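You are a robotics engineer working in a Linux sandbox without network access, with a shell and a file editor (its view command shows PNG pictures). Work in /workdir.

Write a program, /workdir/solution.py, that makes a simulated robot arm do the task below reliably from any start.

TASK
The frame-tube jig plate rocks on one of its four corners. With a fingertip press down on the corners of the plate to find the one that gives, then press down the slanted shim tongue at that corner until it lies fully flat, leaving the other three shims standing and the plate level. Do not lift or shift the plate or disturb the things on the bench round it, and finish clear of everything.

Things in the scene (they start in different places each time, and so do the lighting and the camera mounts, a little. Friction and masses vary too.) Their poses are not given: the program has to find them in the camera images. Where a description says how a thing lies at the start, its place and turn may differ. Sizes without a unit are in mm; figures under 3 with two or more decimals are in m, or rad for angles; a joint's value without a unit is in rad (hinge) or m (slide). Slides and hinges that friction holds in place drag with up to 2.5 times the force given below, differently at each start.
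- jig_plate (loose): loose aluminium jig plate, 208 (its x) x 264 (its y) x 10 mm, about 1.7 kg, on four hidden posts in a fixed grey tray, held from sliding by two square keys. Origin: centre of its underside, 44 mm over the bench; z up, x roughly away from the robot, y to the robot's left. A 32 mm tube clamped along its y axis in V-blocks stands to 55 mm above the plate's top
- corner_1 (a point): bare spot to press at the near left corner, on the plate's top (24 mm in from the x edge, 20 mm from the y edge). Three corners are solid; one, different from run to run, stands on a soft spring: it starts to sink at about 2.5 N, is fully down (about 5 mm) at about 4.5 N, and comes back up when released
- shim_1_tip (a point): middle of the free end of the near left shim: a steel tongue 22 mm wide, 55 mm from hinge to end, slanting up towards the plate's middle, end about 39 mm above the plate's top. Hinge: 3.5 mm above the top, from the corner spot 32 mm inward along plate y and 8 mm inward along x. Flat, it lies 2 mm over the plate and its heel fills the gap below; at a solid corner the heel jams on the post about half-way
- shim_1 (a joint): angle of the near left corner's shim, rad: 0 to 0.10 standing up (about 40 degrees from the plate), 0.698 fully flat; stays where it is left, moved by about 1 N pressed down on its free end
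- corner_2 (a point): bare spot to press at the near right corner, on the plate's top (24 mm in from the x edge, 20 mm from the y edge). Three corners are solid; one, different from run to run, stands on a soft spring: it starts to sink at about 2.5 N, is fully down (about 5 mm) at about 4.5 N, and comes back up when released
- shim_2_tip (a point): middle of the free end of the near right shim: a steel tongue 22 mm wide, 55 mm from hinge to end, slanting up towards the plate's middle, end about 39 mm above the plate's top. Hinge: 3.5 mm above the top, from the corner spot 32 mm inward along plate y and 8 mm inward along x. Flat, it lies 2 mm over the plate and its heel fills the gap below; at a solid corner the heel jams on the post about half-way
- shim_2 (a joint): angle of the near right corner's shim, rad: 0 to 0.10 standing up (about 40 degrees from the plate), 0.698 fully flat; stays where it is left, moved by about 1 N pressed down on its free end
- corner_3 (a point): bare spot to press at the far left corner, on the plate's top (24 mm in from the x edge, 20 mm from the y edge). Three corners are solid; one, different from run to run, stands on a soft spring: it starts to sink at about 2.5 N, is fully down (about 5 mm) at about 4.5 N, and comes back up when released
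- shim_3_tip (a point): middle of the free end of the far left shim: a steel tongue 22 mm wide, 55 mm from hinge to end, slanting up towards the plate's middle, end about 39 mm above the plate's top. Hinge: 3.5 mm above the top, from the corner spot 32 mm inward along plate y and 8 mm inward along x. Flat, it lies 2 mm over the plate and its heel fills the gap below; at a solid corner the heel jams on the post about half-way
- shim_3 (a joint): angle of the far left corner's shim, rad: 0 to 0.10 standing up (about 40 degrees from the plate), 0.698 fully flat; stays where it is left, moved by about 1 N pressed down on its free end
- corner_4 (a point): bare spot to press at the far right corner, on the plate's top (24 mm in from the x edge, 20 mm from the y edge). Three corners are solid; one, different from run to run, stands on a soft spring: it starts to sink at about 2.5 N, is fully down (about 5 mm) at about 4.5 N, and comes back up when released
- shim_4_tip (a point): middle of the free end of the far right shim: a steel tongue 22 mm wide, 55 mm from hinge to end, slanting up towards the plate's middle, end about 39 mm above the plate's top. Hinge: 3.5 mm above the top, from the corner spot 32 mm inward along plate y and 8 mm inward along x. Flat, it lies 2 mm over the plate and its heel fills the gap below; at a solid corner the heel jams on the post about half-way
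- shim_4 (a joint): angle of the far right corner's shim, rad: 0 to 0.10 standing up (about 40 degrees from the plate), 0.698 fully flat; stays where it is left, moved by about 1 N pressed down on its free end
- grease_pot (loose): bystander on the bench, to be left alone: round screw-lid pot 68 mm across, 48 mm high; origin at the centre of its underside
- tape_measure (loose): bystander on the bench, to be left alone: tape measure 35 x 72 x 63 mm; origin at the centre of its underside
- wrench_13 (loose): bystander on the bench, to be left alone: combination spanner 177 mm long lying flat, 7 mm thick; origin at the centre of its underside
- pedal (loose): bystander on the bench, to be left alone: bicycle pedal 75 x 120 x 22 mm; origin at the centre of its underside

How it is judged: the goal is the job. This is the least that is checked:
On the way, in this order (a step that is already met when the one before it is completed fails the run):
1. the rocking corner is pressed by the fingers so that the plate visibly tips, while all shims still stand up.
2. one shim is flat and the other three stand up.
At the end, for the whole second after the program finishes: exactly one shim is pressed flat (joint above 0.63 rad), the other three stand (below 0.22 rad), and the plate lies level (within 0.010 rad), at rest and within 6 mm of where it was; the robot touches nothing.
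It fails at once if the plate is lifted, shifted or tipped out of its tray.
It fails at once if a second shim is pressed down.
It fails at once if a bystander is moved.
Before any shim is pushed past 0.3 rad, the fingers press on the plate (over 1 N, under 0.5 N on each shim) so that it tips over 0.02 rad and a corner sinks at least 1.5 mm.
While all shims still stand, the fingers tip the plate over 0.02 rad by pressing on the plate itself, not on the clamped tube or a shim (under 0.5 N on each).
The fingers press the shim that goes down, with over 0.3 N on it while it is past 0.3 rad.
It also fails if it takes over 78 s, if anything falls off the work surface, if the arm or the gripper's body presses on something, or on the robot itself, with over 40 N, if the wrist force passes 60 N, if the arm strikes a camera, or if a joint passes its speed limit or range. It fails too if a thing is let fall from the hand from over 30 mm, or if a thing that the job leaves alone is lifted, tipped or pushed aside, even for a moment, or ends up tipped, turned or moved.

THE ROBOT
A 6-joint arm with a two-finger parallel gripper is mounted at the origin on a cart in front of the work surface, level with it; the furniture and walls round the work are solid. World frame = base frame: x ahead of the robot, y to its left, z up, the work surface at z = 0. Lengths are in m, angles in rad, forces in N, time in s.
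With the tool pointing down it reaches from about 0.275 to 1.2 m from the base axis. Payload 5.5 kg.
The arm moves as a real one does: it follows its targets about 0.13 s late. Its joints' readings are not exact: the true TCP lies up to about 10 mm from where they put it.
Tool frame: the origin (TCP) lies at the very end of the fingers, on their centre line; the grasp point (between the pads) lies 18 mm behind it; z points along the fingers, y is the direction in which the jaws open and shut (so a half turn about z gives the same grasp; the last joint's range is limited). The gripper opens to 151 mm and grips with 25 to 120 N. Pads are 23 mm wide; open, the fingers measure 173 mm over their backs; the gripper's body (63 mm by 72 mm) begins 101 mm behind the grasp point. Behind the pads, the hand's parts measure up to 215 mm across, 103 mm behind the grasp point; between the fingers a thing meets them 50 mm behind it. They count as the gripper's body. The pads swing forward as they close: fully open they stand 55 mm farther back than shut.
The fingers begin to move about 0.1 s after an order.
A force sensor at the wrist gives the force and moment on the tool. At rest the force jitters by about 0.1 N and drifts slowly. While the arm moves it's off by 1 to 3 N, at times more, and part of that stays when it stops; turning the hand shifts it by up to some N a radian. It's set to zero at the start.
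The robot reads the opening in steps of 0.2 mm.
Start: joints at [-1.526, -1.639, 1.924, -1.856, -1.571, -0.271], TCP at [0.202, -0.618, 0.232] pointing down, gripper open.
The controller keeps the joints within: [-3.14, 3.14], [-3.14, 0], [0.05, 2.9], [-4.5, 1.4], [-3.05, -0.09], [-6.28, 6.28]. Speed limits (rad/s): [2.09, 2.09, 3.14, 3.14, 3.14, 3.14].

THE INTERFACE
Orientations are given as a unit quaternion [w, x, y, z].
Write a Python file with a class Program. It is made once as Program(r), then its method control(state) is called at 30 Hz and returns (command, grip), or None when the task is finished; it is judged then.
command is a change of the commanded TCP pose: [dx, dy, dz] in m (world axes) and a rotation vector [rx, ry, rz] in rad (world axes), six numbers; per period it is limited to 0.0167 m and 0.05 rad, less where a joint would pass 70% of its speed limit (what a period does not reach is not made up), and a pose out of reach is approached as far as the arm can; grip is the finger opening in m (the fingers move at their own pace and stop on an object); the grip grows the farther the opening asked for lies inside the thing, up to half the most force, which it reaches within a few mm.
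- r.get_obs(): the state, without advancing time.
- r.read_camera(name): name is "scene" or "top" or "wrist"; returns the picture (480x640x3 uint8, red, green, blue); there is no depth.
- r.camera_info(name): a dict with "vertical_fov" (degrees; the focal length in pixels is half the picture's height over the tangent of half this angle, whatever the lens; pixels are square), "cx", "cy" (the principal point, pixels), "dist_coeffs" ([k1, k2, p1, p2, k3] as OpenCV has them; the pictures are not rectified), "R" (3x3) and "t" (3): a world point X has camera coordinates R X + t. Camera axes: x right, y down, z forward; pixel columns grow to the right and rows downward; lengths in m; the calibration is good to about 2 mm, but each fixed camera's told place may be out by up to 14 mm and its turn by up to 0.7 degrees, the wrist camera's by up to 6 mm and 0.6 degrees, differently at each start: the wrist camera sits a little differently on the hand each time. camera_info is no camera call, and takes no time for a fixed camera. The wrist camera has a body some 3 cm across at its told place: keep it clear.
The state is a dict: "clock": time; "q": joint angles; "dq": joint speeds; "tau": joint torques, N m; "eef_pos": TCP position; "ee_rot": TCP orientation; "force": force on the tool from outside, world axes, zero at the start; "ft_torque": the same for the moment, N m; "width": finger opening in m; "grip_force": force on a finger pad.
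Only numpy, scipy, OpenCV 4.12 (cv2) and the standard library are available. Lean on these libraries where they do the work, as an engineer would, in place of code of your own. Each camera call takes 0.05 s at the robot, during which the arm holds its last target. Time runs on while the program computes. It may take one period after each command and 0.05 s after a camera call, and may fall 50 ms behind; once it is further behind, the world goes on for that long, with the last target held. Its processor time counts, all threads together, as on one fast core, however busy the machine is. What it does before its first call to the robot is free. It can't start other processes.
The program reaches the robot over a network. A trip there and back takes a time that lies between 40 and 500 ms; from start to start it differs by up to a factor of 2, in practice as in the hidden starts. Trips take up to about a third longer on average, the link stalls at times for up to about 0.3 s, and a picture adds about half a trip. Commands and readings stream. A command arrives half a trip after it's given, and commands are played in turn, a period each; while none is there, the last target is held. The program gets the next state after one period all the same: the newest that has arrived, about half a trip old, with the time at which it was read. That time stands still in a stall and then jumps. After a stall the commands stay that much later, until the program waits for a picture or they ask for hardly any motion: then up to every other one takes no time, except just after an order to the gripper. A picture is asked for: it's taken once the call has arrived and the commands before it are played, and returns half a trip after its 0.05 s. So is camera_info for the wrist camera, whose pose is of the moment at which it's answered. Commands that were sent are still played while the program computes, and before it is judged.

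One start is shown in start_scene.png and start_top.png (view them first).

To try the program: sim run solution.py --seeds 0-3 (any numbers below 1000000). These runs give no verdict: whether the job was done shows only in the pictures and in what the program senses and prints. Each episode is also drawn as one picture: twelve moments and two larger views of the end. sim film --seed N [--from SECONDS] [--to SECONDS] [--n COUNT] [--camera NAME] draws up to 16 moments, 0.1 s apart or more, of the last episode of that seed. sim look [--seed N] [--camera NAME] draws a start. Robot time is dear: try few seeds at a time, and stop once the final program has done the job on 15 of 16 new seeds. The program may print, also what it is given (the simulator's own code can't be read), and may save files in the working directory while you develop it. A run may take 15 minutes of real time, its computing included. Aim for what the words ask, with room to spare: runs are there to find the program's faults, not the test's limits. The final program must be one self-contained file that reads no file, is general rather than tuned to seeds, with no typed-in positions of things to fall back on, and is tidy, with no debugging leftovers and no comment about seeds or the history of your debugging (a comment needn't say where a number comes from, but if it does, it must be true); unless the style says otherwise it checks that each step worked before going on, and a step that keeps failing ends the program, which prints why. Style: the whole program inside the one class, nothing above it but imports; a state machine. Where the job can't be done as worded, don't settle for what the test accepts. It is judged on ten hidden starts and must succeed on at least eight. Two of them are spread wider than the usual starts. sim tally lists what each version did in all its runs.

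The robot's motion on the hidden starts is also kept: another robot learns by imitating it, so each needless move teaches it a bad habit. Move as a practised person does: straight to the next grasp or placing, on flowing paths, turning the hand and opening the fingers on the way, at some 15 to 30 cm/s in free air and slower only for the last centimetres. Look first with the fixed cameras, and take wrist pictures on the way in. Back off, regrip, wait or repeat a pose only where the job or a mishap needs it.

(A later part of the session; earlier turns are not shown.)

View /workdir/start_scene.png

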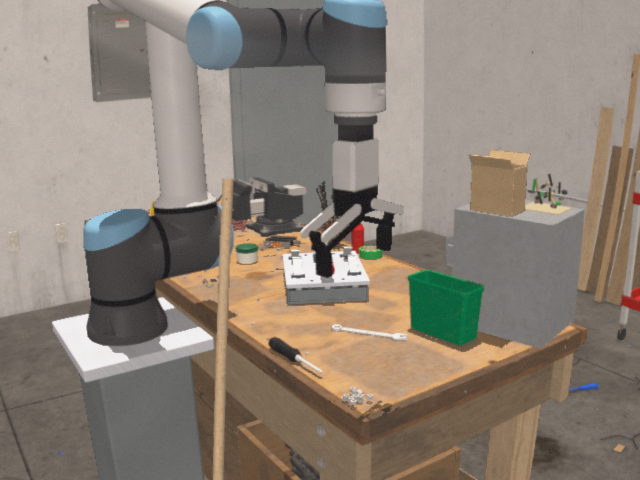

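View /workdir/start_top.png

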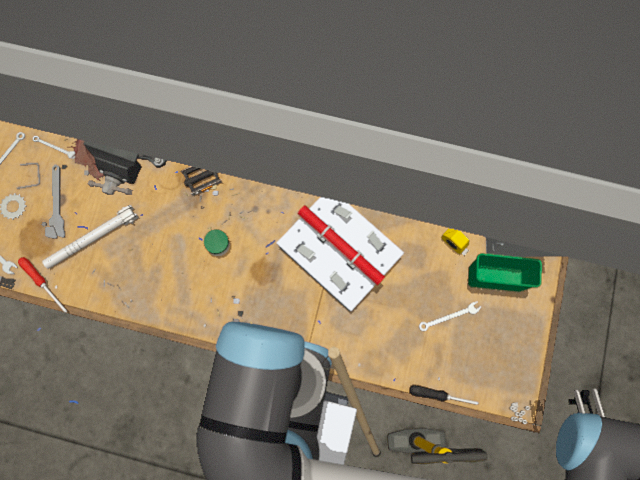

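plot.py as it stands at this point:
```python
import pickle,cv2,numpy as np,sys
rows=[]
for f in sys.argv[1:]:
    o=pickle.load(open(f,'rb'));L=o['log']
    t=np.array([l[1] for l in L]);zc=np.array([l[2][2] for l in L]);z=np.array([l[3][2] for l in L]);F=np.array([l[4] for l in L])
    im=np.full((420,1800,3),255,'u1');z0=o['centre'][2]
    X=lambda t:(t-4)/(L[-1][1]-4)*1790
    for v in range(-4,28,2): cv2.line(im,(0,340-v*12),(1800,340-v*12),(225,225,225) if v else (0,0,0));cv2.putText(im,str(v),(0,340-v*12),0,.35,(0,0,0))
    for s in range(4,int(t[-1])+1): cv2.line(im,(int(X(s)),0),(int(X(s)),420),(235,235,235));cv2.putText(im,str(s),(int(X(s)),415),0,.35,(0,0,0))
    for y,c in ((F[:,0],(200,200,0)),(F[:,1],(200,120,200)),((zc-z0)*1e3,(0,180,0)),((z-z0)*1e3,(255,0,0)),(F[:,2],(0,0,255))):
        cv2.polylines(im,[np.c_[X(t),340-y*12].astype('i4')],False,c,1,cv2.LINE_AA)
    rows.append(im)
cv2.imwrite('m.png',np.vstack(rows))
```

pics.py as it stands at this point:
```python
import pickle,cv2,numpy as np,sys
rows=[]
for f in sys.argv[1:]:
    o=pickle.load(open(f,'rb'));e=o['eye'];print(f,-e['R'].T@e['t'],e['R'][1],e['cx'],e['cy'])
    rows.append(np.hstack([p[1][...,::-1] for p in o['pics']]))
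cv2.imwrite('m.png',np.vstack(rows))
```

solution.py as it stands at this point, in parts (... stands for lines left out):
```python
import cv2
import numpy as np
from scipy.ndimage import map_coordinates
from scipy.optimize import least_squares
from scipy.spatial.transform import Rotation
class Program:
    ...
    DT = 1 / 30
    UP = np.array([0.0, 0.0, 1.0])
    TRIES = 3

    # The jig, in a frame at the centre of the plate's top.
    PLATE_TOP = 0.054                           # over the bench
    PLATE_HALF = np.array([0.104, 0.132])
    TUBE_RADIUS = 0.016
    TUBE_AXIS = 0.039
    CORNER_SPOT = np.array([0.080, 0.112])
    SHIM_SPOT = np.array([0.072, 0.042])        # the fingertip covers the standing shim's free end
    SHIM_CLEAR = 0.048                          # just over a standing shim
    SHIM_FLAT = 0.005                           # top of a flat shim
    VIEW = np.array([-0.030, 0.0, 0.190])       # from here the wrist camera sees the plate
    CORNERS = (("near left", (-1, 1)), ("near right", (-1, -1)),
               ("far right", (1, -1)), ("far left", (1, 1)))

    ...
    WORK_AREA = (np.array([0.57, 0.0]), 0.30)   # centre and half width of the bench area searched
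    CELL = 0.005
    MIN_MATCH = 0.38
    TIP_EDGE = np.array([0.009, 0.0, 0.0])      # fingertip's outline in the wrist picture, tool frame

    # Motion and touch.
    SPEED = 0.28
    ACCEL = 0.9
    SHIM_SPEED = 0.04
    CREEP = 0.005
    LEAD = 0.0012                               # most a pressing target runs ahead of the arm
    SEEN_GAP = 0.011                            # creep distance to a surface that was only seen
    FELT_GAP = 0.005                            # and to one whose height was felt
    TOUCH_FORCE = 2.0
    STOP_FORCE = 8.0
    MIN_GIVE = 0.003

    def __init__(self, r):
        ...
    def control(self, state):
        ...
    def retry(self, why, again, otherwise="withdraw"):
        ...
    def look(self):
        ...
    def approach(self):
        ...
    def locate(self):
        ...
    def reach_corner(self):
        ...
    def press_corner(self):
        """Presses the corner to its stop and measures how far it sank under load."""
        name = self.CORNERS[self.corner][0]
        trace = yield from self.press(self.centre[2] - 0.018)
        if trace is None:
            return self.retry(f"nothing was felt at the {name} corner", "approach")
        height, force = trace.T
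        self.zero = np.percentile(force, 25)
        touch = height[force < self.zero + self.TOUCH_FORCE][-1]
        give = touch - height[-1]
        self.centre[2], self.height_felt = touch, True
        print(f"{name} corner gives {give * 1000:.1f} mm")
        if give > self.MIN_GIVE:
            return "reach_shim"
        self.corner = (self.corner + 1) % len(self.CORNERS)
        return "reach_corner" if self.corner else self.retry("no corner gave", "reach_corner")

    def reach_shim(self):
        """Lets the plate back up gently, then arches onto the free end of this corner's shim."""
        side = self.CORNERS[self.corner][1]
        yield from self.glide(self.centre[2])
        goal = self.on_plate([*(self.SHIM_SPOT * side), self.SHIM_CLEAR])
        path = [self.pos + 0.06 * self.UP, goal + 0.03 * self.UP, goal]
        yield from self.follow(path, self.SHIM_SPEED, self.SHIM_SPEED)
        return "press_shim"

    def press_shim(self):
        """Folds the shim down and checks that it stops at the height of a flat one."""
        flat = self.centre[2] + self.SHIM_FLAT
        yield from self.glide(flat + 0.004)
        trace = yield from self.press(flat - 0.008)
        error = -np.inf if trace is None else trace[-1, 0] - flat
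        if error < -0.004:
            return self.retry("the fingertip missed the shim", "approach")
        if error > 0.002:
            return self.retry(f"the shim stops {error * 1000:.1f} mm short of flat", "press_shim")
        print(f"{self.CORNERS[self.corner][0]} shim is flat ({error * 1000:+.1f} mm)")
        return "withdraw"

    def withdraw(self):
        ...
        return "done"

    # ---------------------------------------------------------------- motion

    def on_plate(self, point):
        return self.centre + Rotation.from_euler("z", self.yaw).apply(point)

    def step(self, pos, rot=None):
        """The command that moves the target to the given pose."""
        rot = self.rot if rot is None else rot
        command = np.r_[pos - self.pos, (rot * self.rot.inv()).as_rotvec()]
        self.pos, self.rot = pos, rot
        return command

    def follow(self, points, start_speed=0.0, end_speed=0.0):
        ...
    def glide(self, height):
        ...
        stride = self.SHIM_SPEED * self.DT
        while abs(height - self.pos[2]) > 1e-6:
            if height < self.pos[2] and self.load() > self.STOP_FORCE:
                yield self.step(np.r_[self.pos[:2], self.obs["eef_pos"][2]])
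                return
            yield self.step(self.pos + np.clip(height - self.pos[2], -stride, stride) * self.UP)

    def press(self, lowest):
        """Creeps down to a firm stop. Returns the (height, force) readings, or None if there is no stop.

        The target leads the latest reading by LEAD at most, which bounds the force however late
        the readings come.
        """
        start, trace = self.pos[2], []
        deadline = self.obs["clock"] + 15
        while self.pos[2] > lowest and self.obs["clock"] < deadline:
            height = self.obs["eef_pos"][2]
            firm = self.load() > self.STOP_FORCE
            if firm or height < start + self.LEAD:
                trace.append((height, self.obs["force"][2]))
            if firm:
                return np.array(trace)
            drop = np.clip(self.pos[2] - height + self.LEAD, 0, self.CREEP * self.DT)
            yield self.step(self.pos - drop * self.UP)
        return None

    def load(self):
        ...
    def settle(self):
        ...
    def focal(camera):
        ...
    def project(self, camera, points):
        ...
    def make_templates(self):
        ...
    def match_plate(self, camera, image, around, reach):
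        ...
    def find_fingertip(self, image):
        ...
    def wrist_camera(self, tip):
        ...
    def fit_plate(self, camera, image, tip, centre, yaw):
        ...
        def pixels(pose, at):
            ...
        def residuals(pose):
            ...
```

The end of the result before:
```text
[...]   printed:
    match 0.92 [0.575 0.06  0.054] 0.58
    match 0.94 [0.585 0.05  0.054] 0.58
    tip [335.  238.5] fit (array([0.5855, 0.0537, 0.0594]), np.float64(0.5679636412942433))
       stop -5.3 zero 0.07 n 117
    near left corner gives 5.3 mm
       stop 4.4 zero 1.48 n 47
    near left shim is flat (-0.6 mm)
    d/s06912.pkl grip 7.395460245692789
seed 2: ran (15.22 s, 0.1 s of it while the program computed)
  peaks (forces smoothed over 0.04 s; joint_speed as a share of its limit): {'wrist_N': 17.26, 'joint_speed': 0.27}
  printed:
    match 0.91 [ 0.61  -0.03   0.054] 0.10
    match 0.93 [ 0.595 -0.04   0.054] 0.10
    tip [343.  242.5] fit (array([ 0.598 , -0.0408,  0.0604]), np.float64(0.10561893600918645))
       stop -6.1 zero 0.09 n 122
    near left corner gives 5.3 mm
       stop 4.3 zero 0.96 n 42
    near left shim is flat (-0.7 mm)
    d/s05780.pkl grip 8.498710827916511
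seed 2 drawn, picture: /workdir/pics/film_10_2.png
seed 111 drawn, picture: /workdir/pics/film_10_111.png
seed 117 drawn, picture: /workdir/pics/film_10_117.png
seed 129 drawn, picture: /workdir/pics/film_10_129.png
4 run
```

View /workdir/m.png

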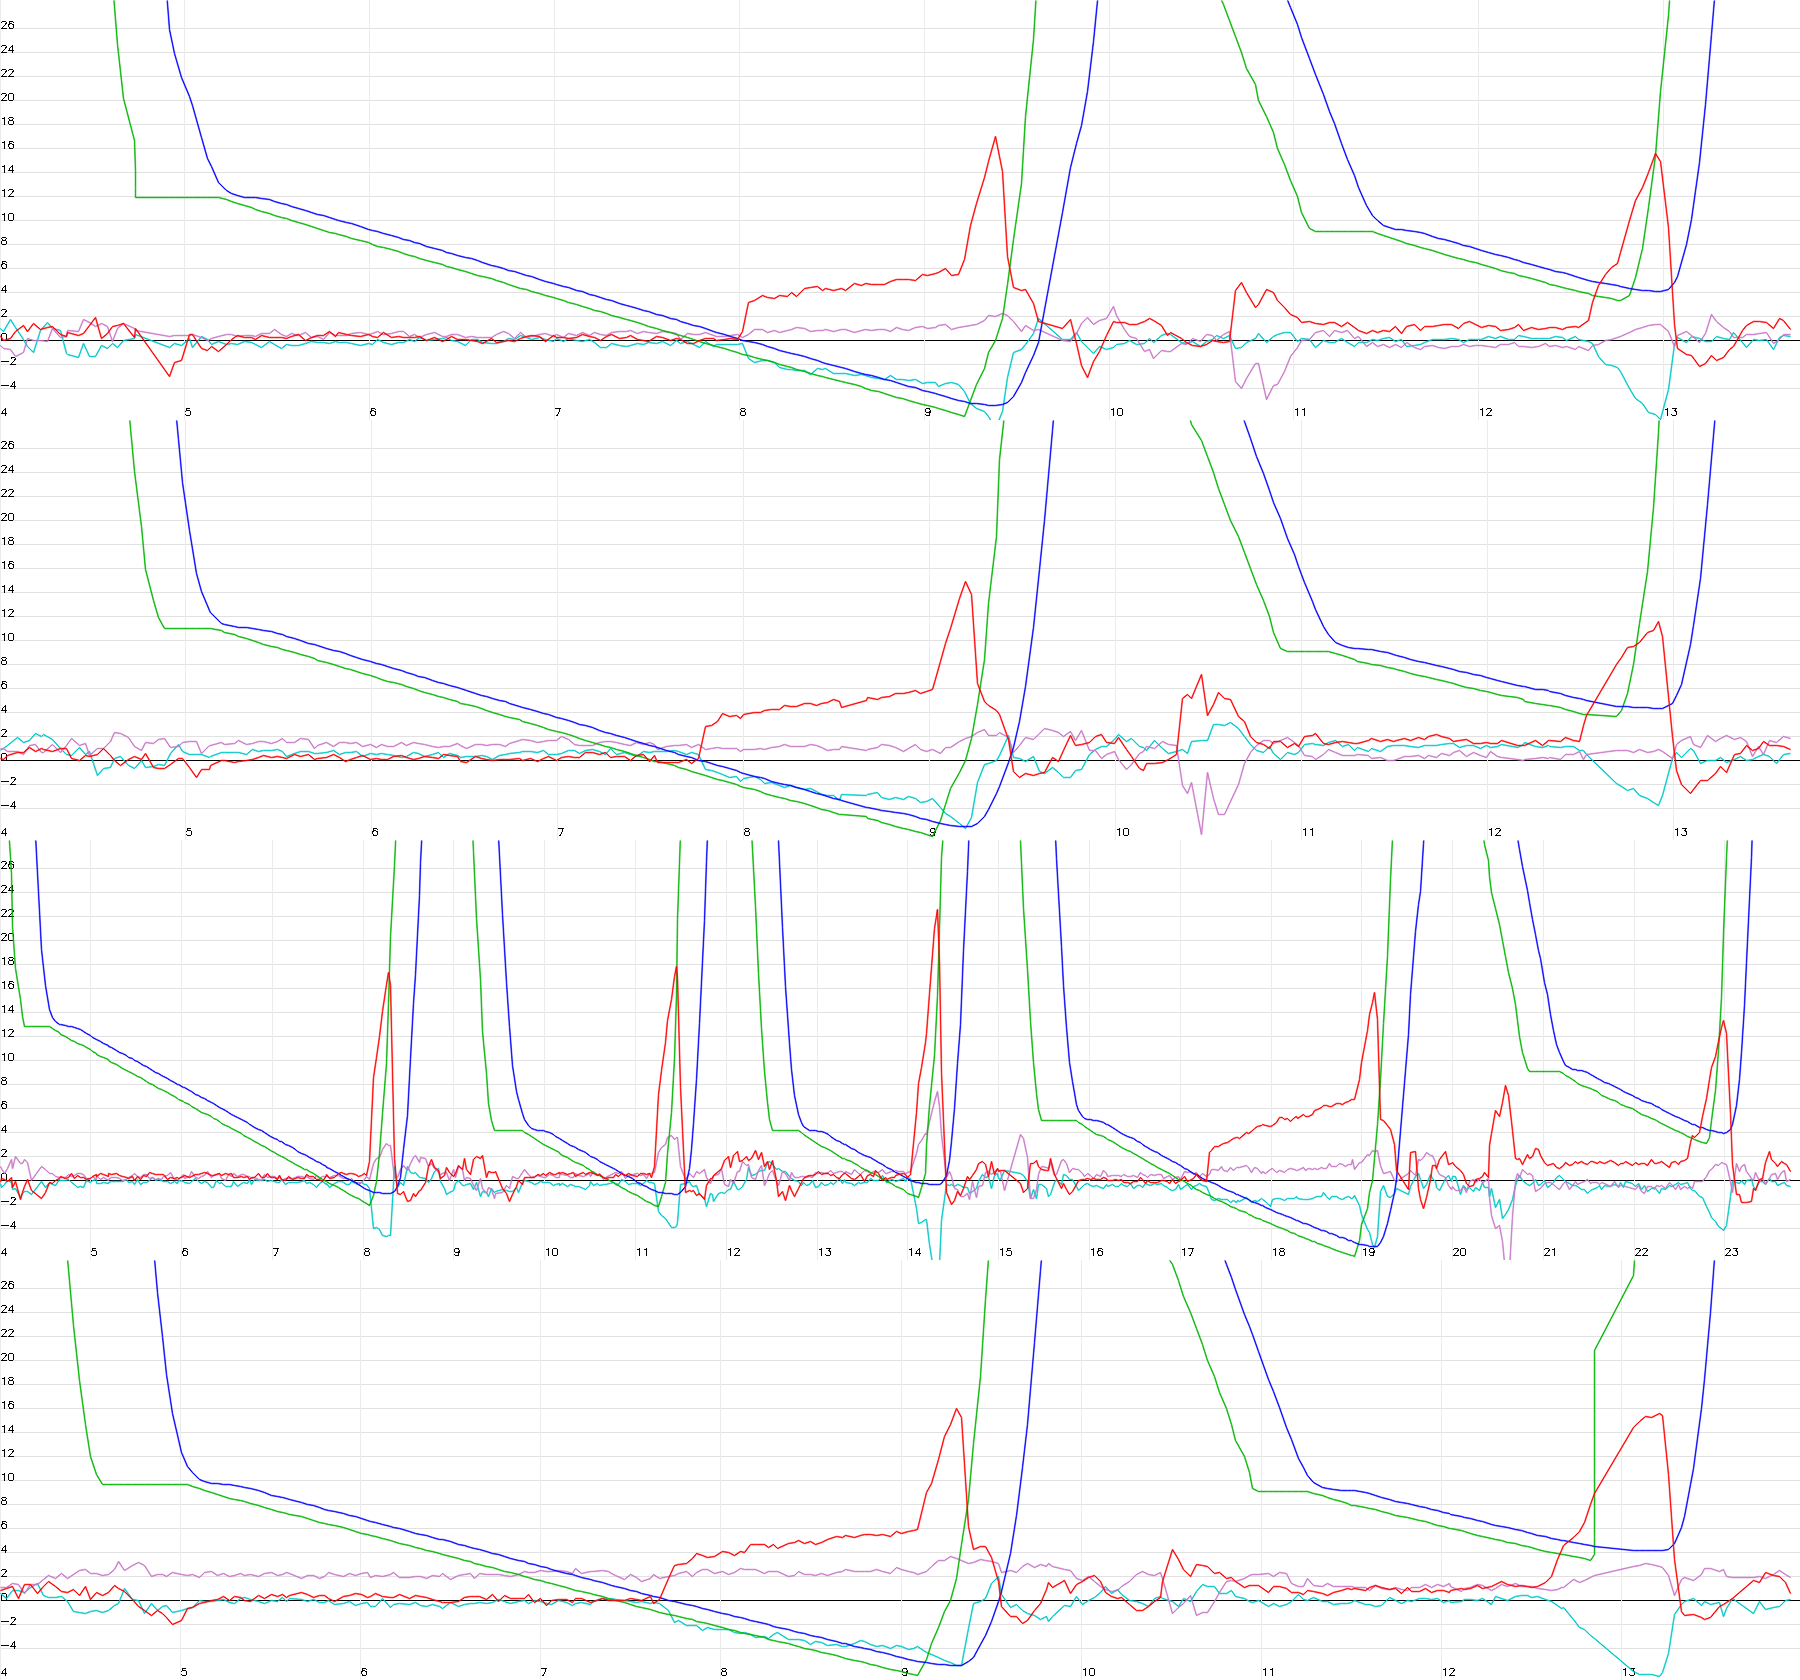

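```bash
cd /workdir; python3 - <<'E'
s=open('solution.py').read()
def rep(a,b):
    global s
    assert s.count(a)==1,a
    s=s.replace(a,b)
def between(a,b,new):
    global s
    i=s.index(a);j=s.index(b,i);s=s[:i]+new+s[j:]
between('    SHIM_SPOT =','    VIEW =','''    HINGE = np.array([0.072, 0.080])
    SHIM_LENGTH = 0.055
    SHIM_FLAT = 0.005                           # top of a flat shim
    SHIM_CLEAR = np.radians(52)                 # slope at which the fingertip is clear of a standing shim
''')
rep('SEEN_GAP = 0.011 ','SEEN_GAP = 0.010 ')
rep('SHIM_SPEED = 0.04\n','EASY_SPEED = 0.04\n')
rep('''        self.zero = np.percentile(force, 25)''','''        self.zero = np.percentile(force, 15)''')
rep('''        if give > self.MIN_GIVE:
            return "reach_shim"
''','''        if give > self.MIN_GIVE:
            while self.pos[2] < touch:          # let the plate back up gently
                yield self.step(self.pos + self.EASY_SPEED * self.DT * self.UP)
            return "reach_shim"
''')
between('    def reach_shim','        trace = yield from self.press(flat','''    def reach_shim(self):
        """Arches up and joins the circle on which the free end of this corner's shim swings."""
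        goal = self.over_shim(self.SHIM_CLEAR)
        lead_in = 5 * (self.over_shim(self.SHIM_CLEAR + 0.1) - goal)
        yield from self.follow([self.pos + 0.055 * self.UP, goal + lead_in, goal], self.EASY_SPEED, self.EASY_SPEED)
        return "press_shim"

    def press_shim(self):
        """Folds the shim down along that circle, so it does not skid, and checks that it ends flat."""
        stride = self.EASY_SPEED * self.DT / self.SHIM_LENGTH
        for slope in np.arange(self.SHIM_CLEAR - stride, self.FELT_GAP / self.SHIM_LENGTH, -stride):
            if self.load() > self.STOP_FORCE:
                break
            yield self.step(self.over_shim(slope))
        flat = self.centre[2] + self.SHIM_FLAT
''')
rep('short of flat", "press_shim")','short of flat", "reach_shim")')
between('    def glide','    def press(','')
rep('''    def step(self''','''    def over_shim(self, slope):
        """Where the fingertip rests on the end of this corner's shim when the shim has this slope."""
        x, y = self.HINGE - [0.0, self.SHIM_LENGTH * np.cos(slope) - 0.003]
        side_x, side_y = self.CORNERS[self.corner][1]
        return self.on_plate([side_x * x, side_y * y, self.SHIM_FLAT + self.SHIM_LENGTH * np.sin(slope)])

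    def step(self''')
rep('''        The target leads the latest reading by LEAD at most, which bounds the force however late
        the readings come.
''','''        Near the surface the target leads the latest reading by LEAD at most, which bounds the
        force however late the readings come.
''')
rep('''            drop = np.clip(self.pos[2] - height + self.LEAD, 0, self.CREEP * self.DT)
''','''            allowed = min(height - self.LEAD, start - self.FELT_GAP / 3)
            drop = np.clip(self.pos[2] - allowed, 0, self.CREEP * self.DT)
''')
open('solution.py','w').write(s)
E
rm d/s*; cat solution.py wrap.txt > dbg.py; sim run dbg.py --seeds 111,132,113 ; python3 plot.py d/s*
```

View /workdir/m.png

```text
seed 111: ran (23.76 s, 0.06 s of it while the program computed)
  peaks (forces smoothed over 0.04 s; joint_speed as a share of its limit): {'wrist_N': 21.14, 'joint_speed': 0.28}
  printed:
    match 0.79 [ 0.525 -0.165  0.054] -0.31
    match 0.82 [ 0.525 -0.155  0.054] -0.31
    tip [343.  236.5] fit (array([ 0.528 , -0.1525,  0.0622]), np.float64(-0.3075080626973628))
       stop -2.8 zero 0.09 n 93
    near left corner gives 0.2 mm
       stop -0.2 zero 0.30 n 38
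    near right corner gives 0.2 mm
       stop 0.6 zero 0.22 n 32
    far right corner gives 0.3 mm
       stop -5.4 zero 0.45 n 85
    far left corner gives 5.4 mm
       stop 5.6 zero 1.36 n 46
    far left shim is flat (+0.6 mm)
    d/s09537.pkl grip 10.586211543886748
seed 132: ran (18.07 s, 0.07 s of it while the program computed)
  peaks (forces smoothed over 0.04 s; joint_speed as a share of its limit): {'wrist_N': 19.8, 'joint_speed': 0.29}
  printed:
    match 0.69 [0.6   0.07  0.054] 0.10
    match 0.74 [0.59  0.075 0.054] 0.10
    tip [345.  234.5] fit (array([0.5915, 0.0761, 0.064 ]), np.float64(0.12767821163001936))
       stop -4.6 zero -0.06 n 97
    near left corner gives 0.1 mm
       stop -5.2 zero 0.03 n 70
    near right corner gives 5.3 mm
       stop 5.9 zero 1.38 n 36
    near right shim is flat (+0.9 mm)
    d/s08310.pkl grip 9.869158514293304
seed 113: ran (23.67 s, 0.07 s of it while the program computed)
  peaks (forces smoothed over 0.04 s; joint_speed as a share of its limit): {'wrist_N': 19.49, 'joint_speed': 0.32}
  printed:
    match 0.72 [0.52  0.035 0.054] 0.10
    match 0.83 [0.51  0.025 0.054] 0.16
    tip [343.  221.5] fit (array([0.5108, 0.0249, 0.0638]), np.float64(0.14220713430840987))
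       stop -4.7 zero 0.13 n 95
    near left corner gives 0.2 mm
       stop -0.1 zero -0.01 n 34
    near right corner gives 0.1 mm
       stop 0.6 zero 0.05 n 40
    far right corner gives 0.2 mm
       stop -5.4 zero 0.17 n 77
    far left corner gives 5.3 mm
       stop 5.9 zero 1.32 n 39
    far left shim is flat (+0.9 mm)
    d/s07119.pkl grip 9.91610687397042
seed 111 drawn, picture: /workdir/pics/film_13_111.png
seed 113 drawn, picture: /workdir/pics/film_13_113.png
seed 132 drawn, picture: /workdir/pics/film_13_132.png
3 run
```

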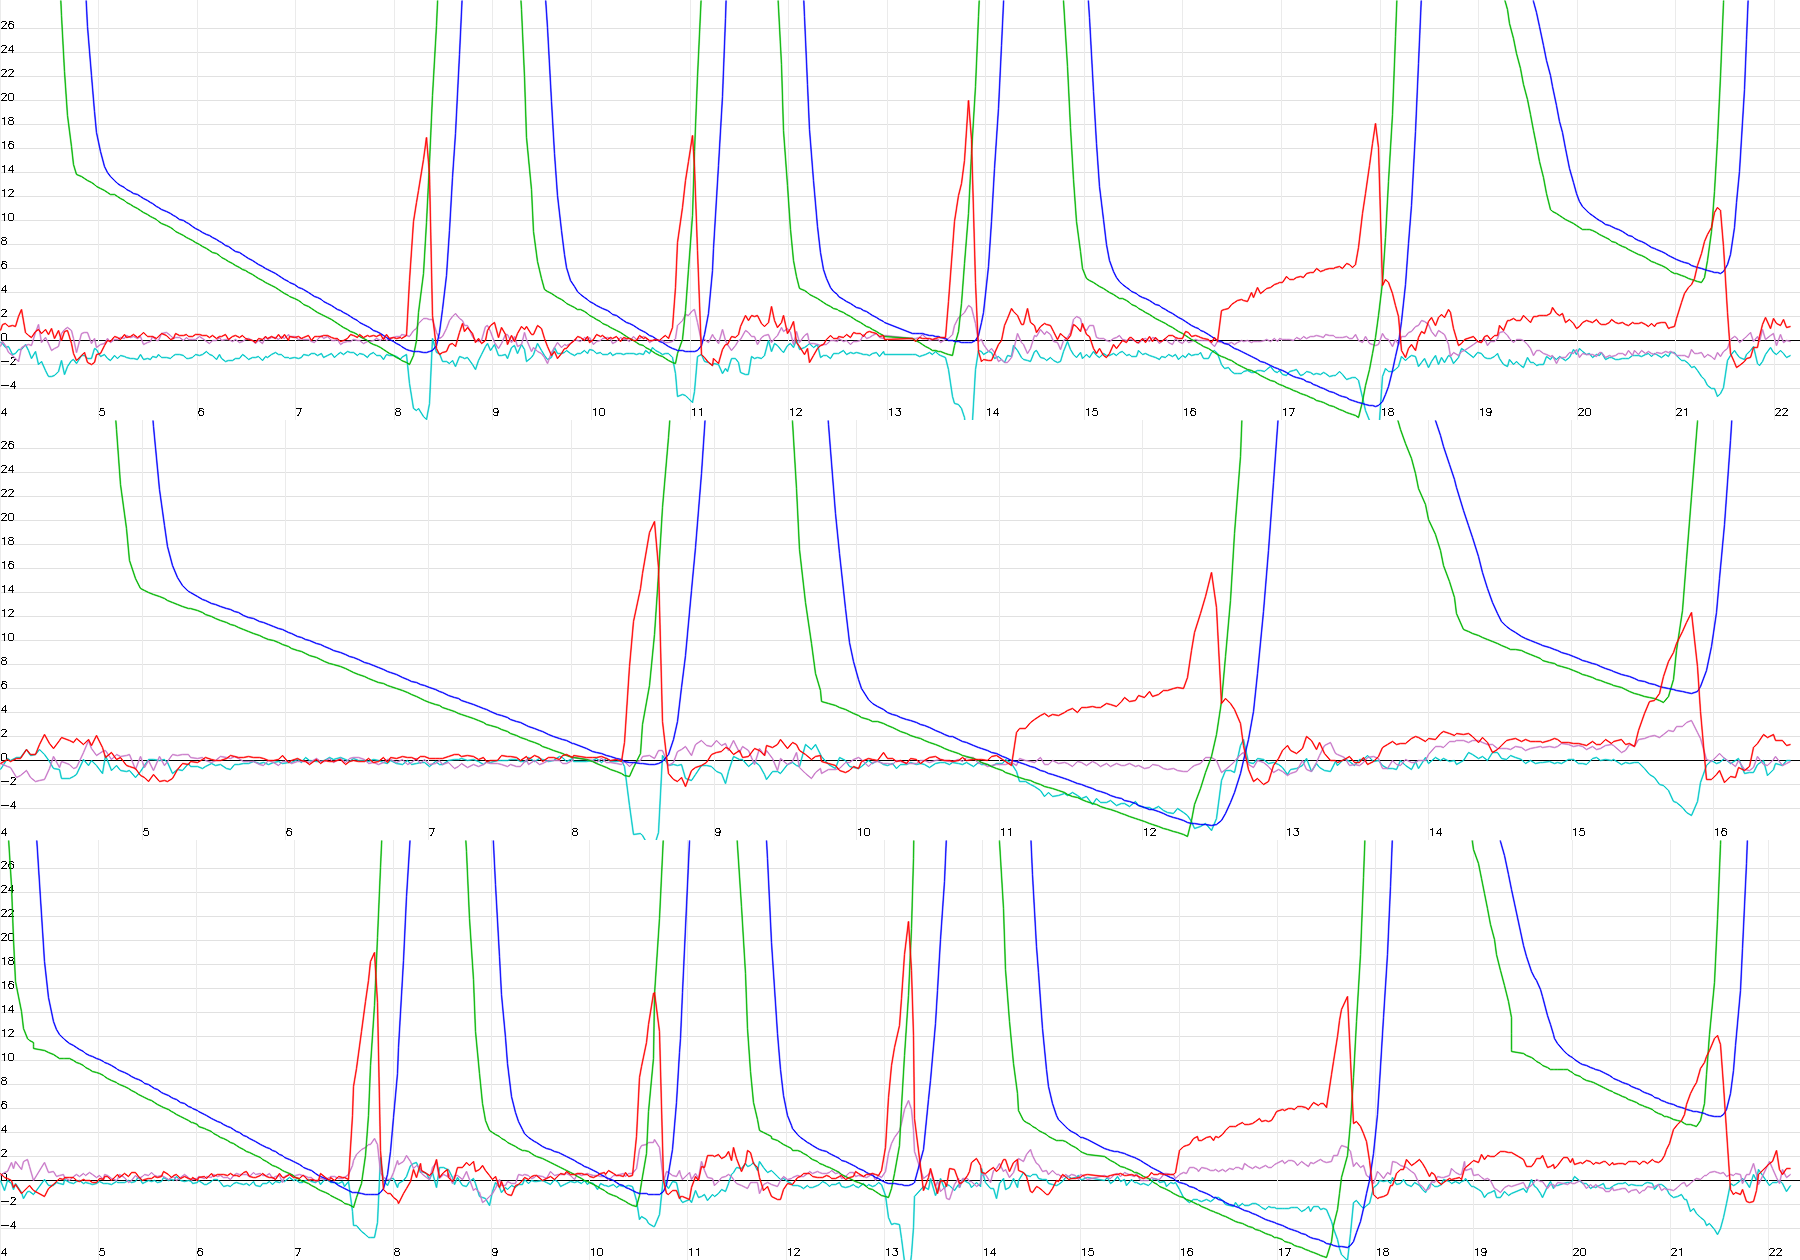

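```bash
cd /workdir; sim film --seed 132 --from 5.2 --to 17.2 --n 12 --camera wrist; python3 pics.py d/s* >/dev/null
```

View /workdir/pics/film_13_113.png

View /workdir/m.png

```text
picture: /workdir/pics/part_0_132.png
```

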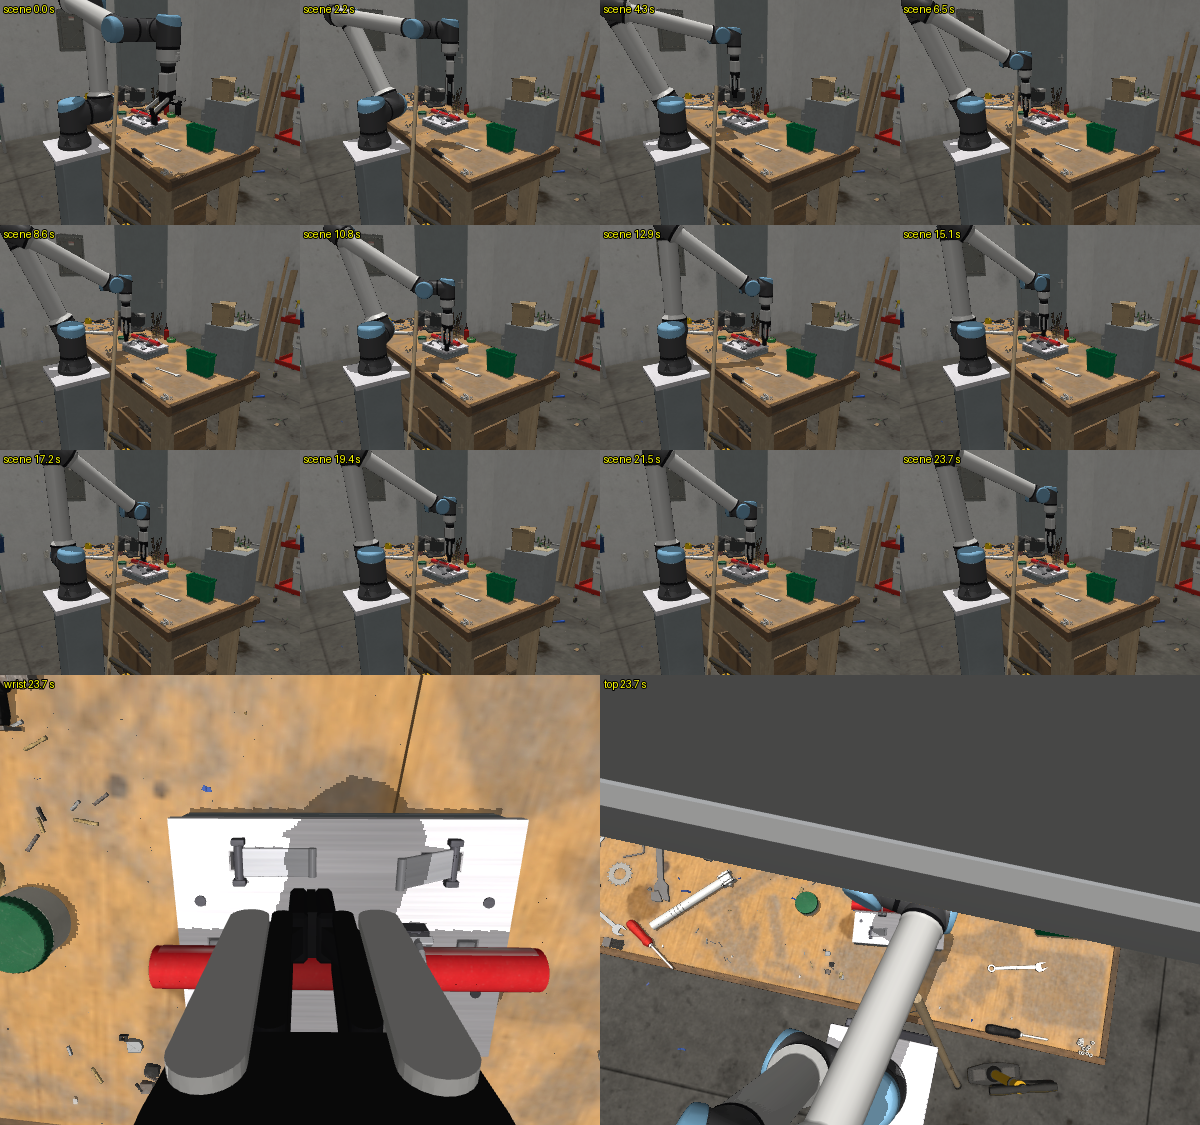

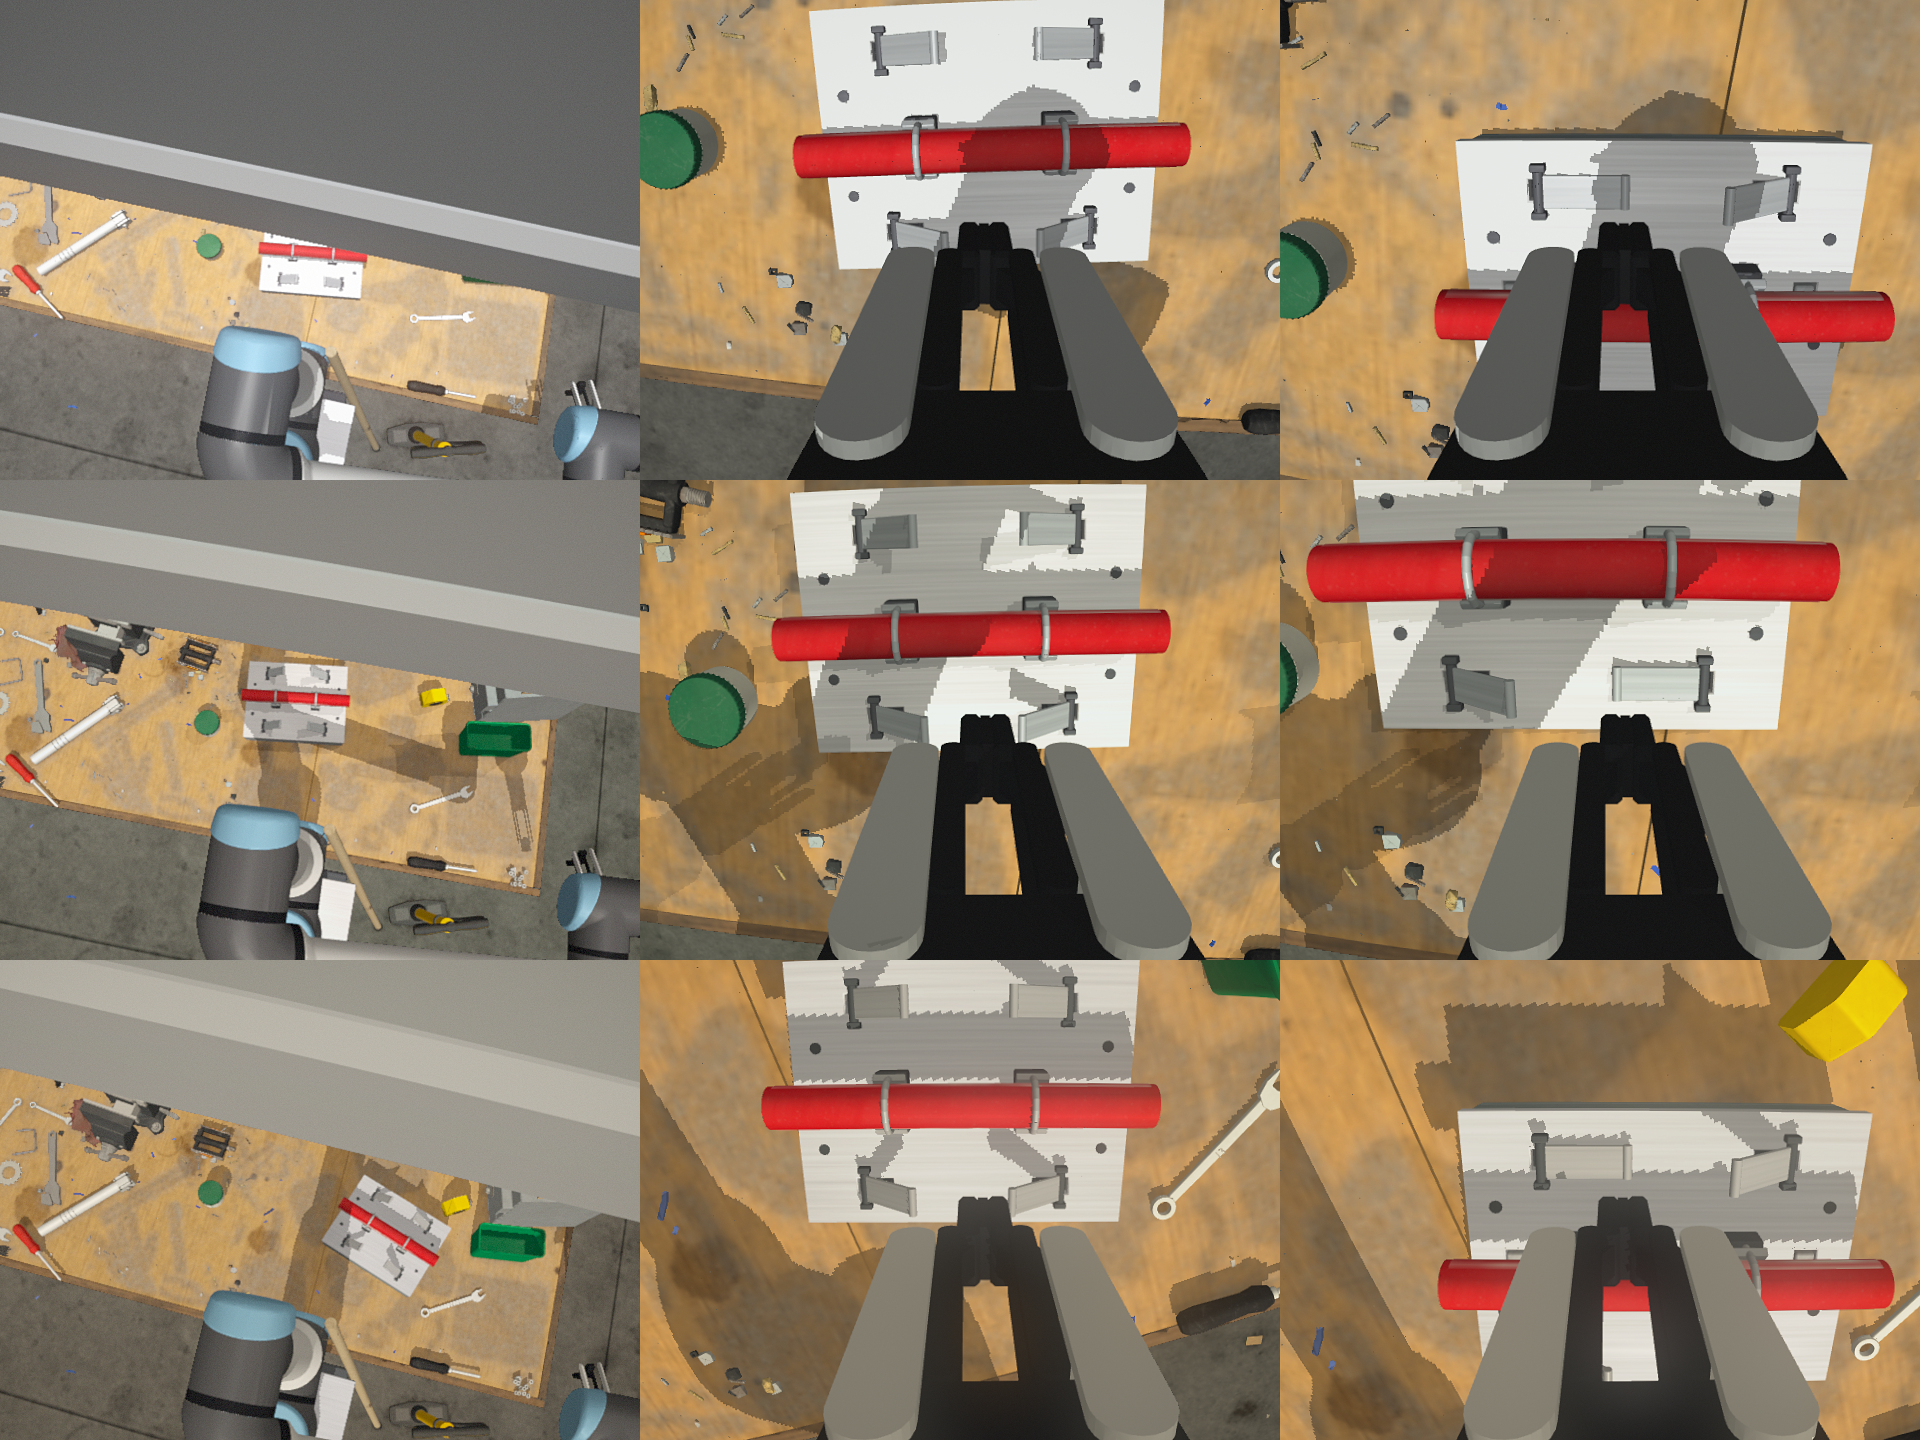

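```bash
cd /workdir; sed -i 's/    SHIM_FLAT = 0.005                           # top of a flat shim/    SHIM_FLAT = 0.006                           # top of the lip at a flat shim'"'"'s end/' solution.py; grep -n SHIM_FLAT solution.py
cat solution.py wrap.txt | sed "s/im=s.r.read_camera(n); /im=s.r.read_camera(n); im[:(330 if n=='top' else 0)]=100; /" > dbg2.py; rm d/s*; sim run dbg2.py --seeds 104,101
```

View /workdir/pics/part_0_132.png

```text
29:    SHIM_FLAT = 0.006                           # top of the lip at a flat shim's end
179:        flat = self.centre[2] + self.SHIM_FLAT
205:        return self.on_plate([side_x * x, side_y * y, self.SHIM_FLAT + self.SHIM_LENGTH * np.sin(slope)])
seed 104: ran (23.47 s)
  peaks (forces smoothed over 0.04 s; joint_speed as a share of its limit): {'wrist_N': 19.02, 'joint_speed': 0.3}
  printed:
    match 0.26 [ 0.45  -0.13   0.054] 0.26
    match 0.47 [0.55  0.03  0.054] 0.16
    match 0.79 [0.58  0.075 0.054] 0.10
    tip [338.  239.5] fit (array([0.5842, 0.0769, 0.0621]), np.float64(0.13242722707741178))
       stop -2.7 zero -0.04 n 86
    near left corner gives 0.2 mm
       stop -0.2 zero -0.01 n 35
    near right corner gives 0.2 mm
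       stop 0.7 zero 0.02 n 30
    far right corner gives 0.2 mm
       stop -5.3 zero 0.34 n 81
    far left corner gives 5.2 mm
       stop 5.8 zero 0.85 n 45
    far left shim is flat (-0.2 mm)
    d/s08788.pkl grip 9.690031072750571
seed 101: ran (23.12 s, 0.07 s of it while the program computed)
  peaks (forces smoothed over 0.04 s; joint_speed as a share of its limit): {'wrist_N': 18.65, 'joint_speed': 0.3}
  printed:
    match 0.26 [ 0.485 -0.28   0.054] 0.16
    match 0.52 [0.58  0.07  0.054] 0.21
    match 0.78 [0.615 0.09  0.054] 0.21
    tip [342.  240.5] fit (array([0.6155, 0.0917, 0.063 ]), np.float64(0.2099722203471569))
       stop -3.4 zero 0.07 n 110
    near left corner gives 0.1 mm
       stop -0.1 zero 0.06 n 39
    near right corner gives 0.1 mm
       stop -4.5 zero 0.19 n 84
    far right corner gives 5.5 mm
       stop 5.8 zero 1.42 n 53
    far right shim is flat (-0.2 mm)
    d/s06836.pkl grip 9.333128507096262
seed 101 drawn, picture: /workdir/pics/film_15_101.png
seed 104 drawn, picture: /workdir/pics/film_15_104.png
2 run
```

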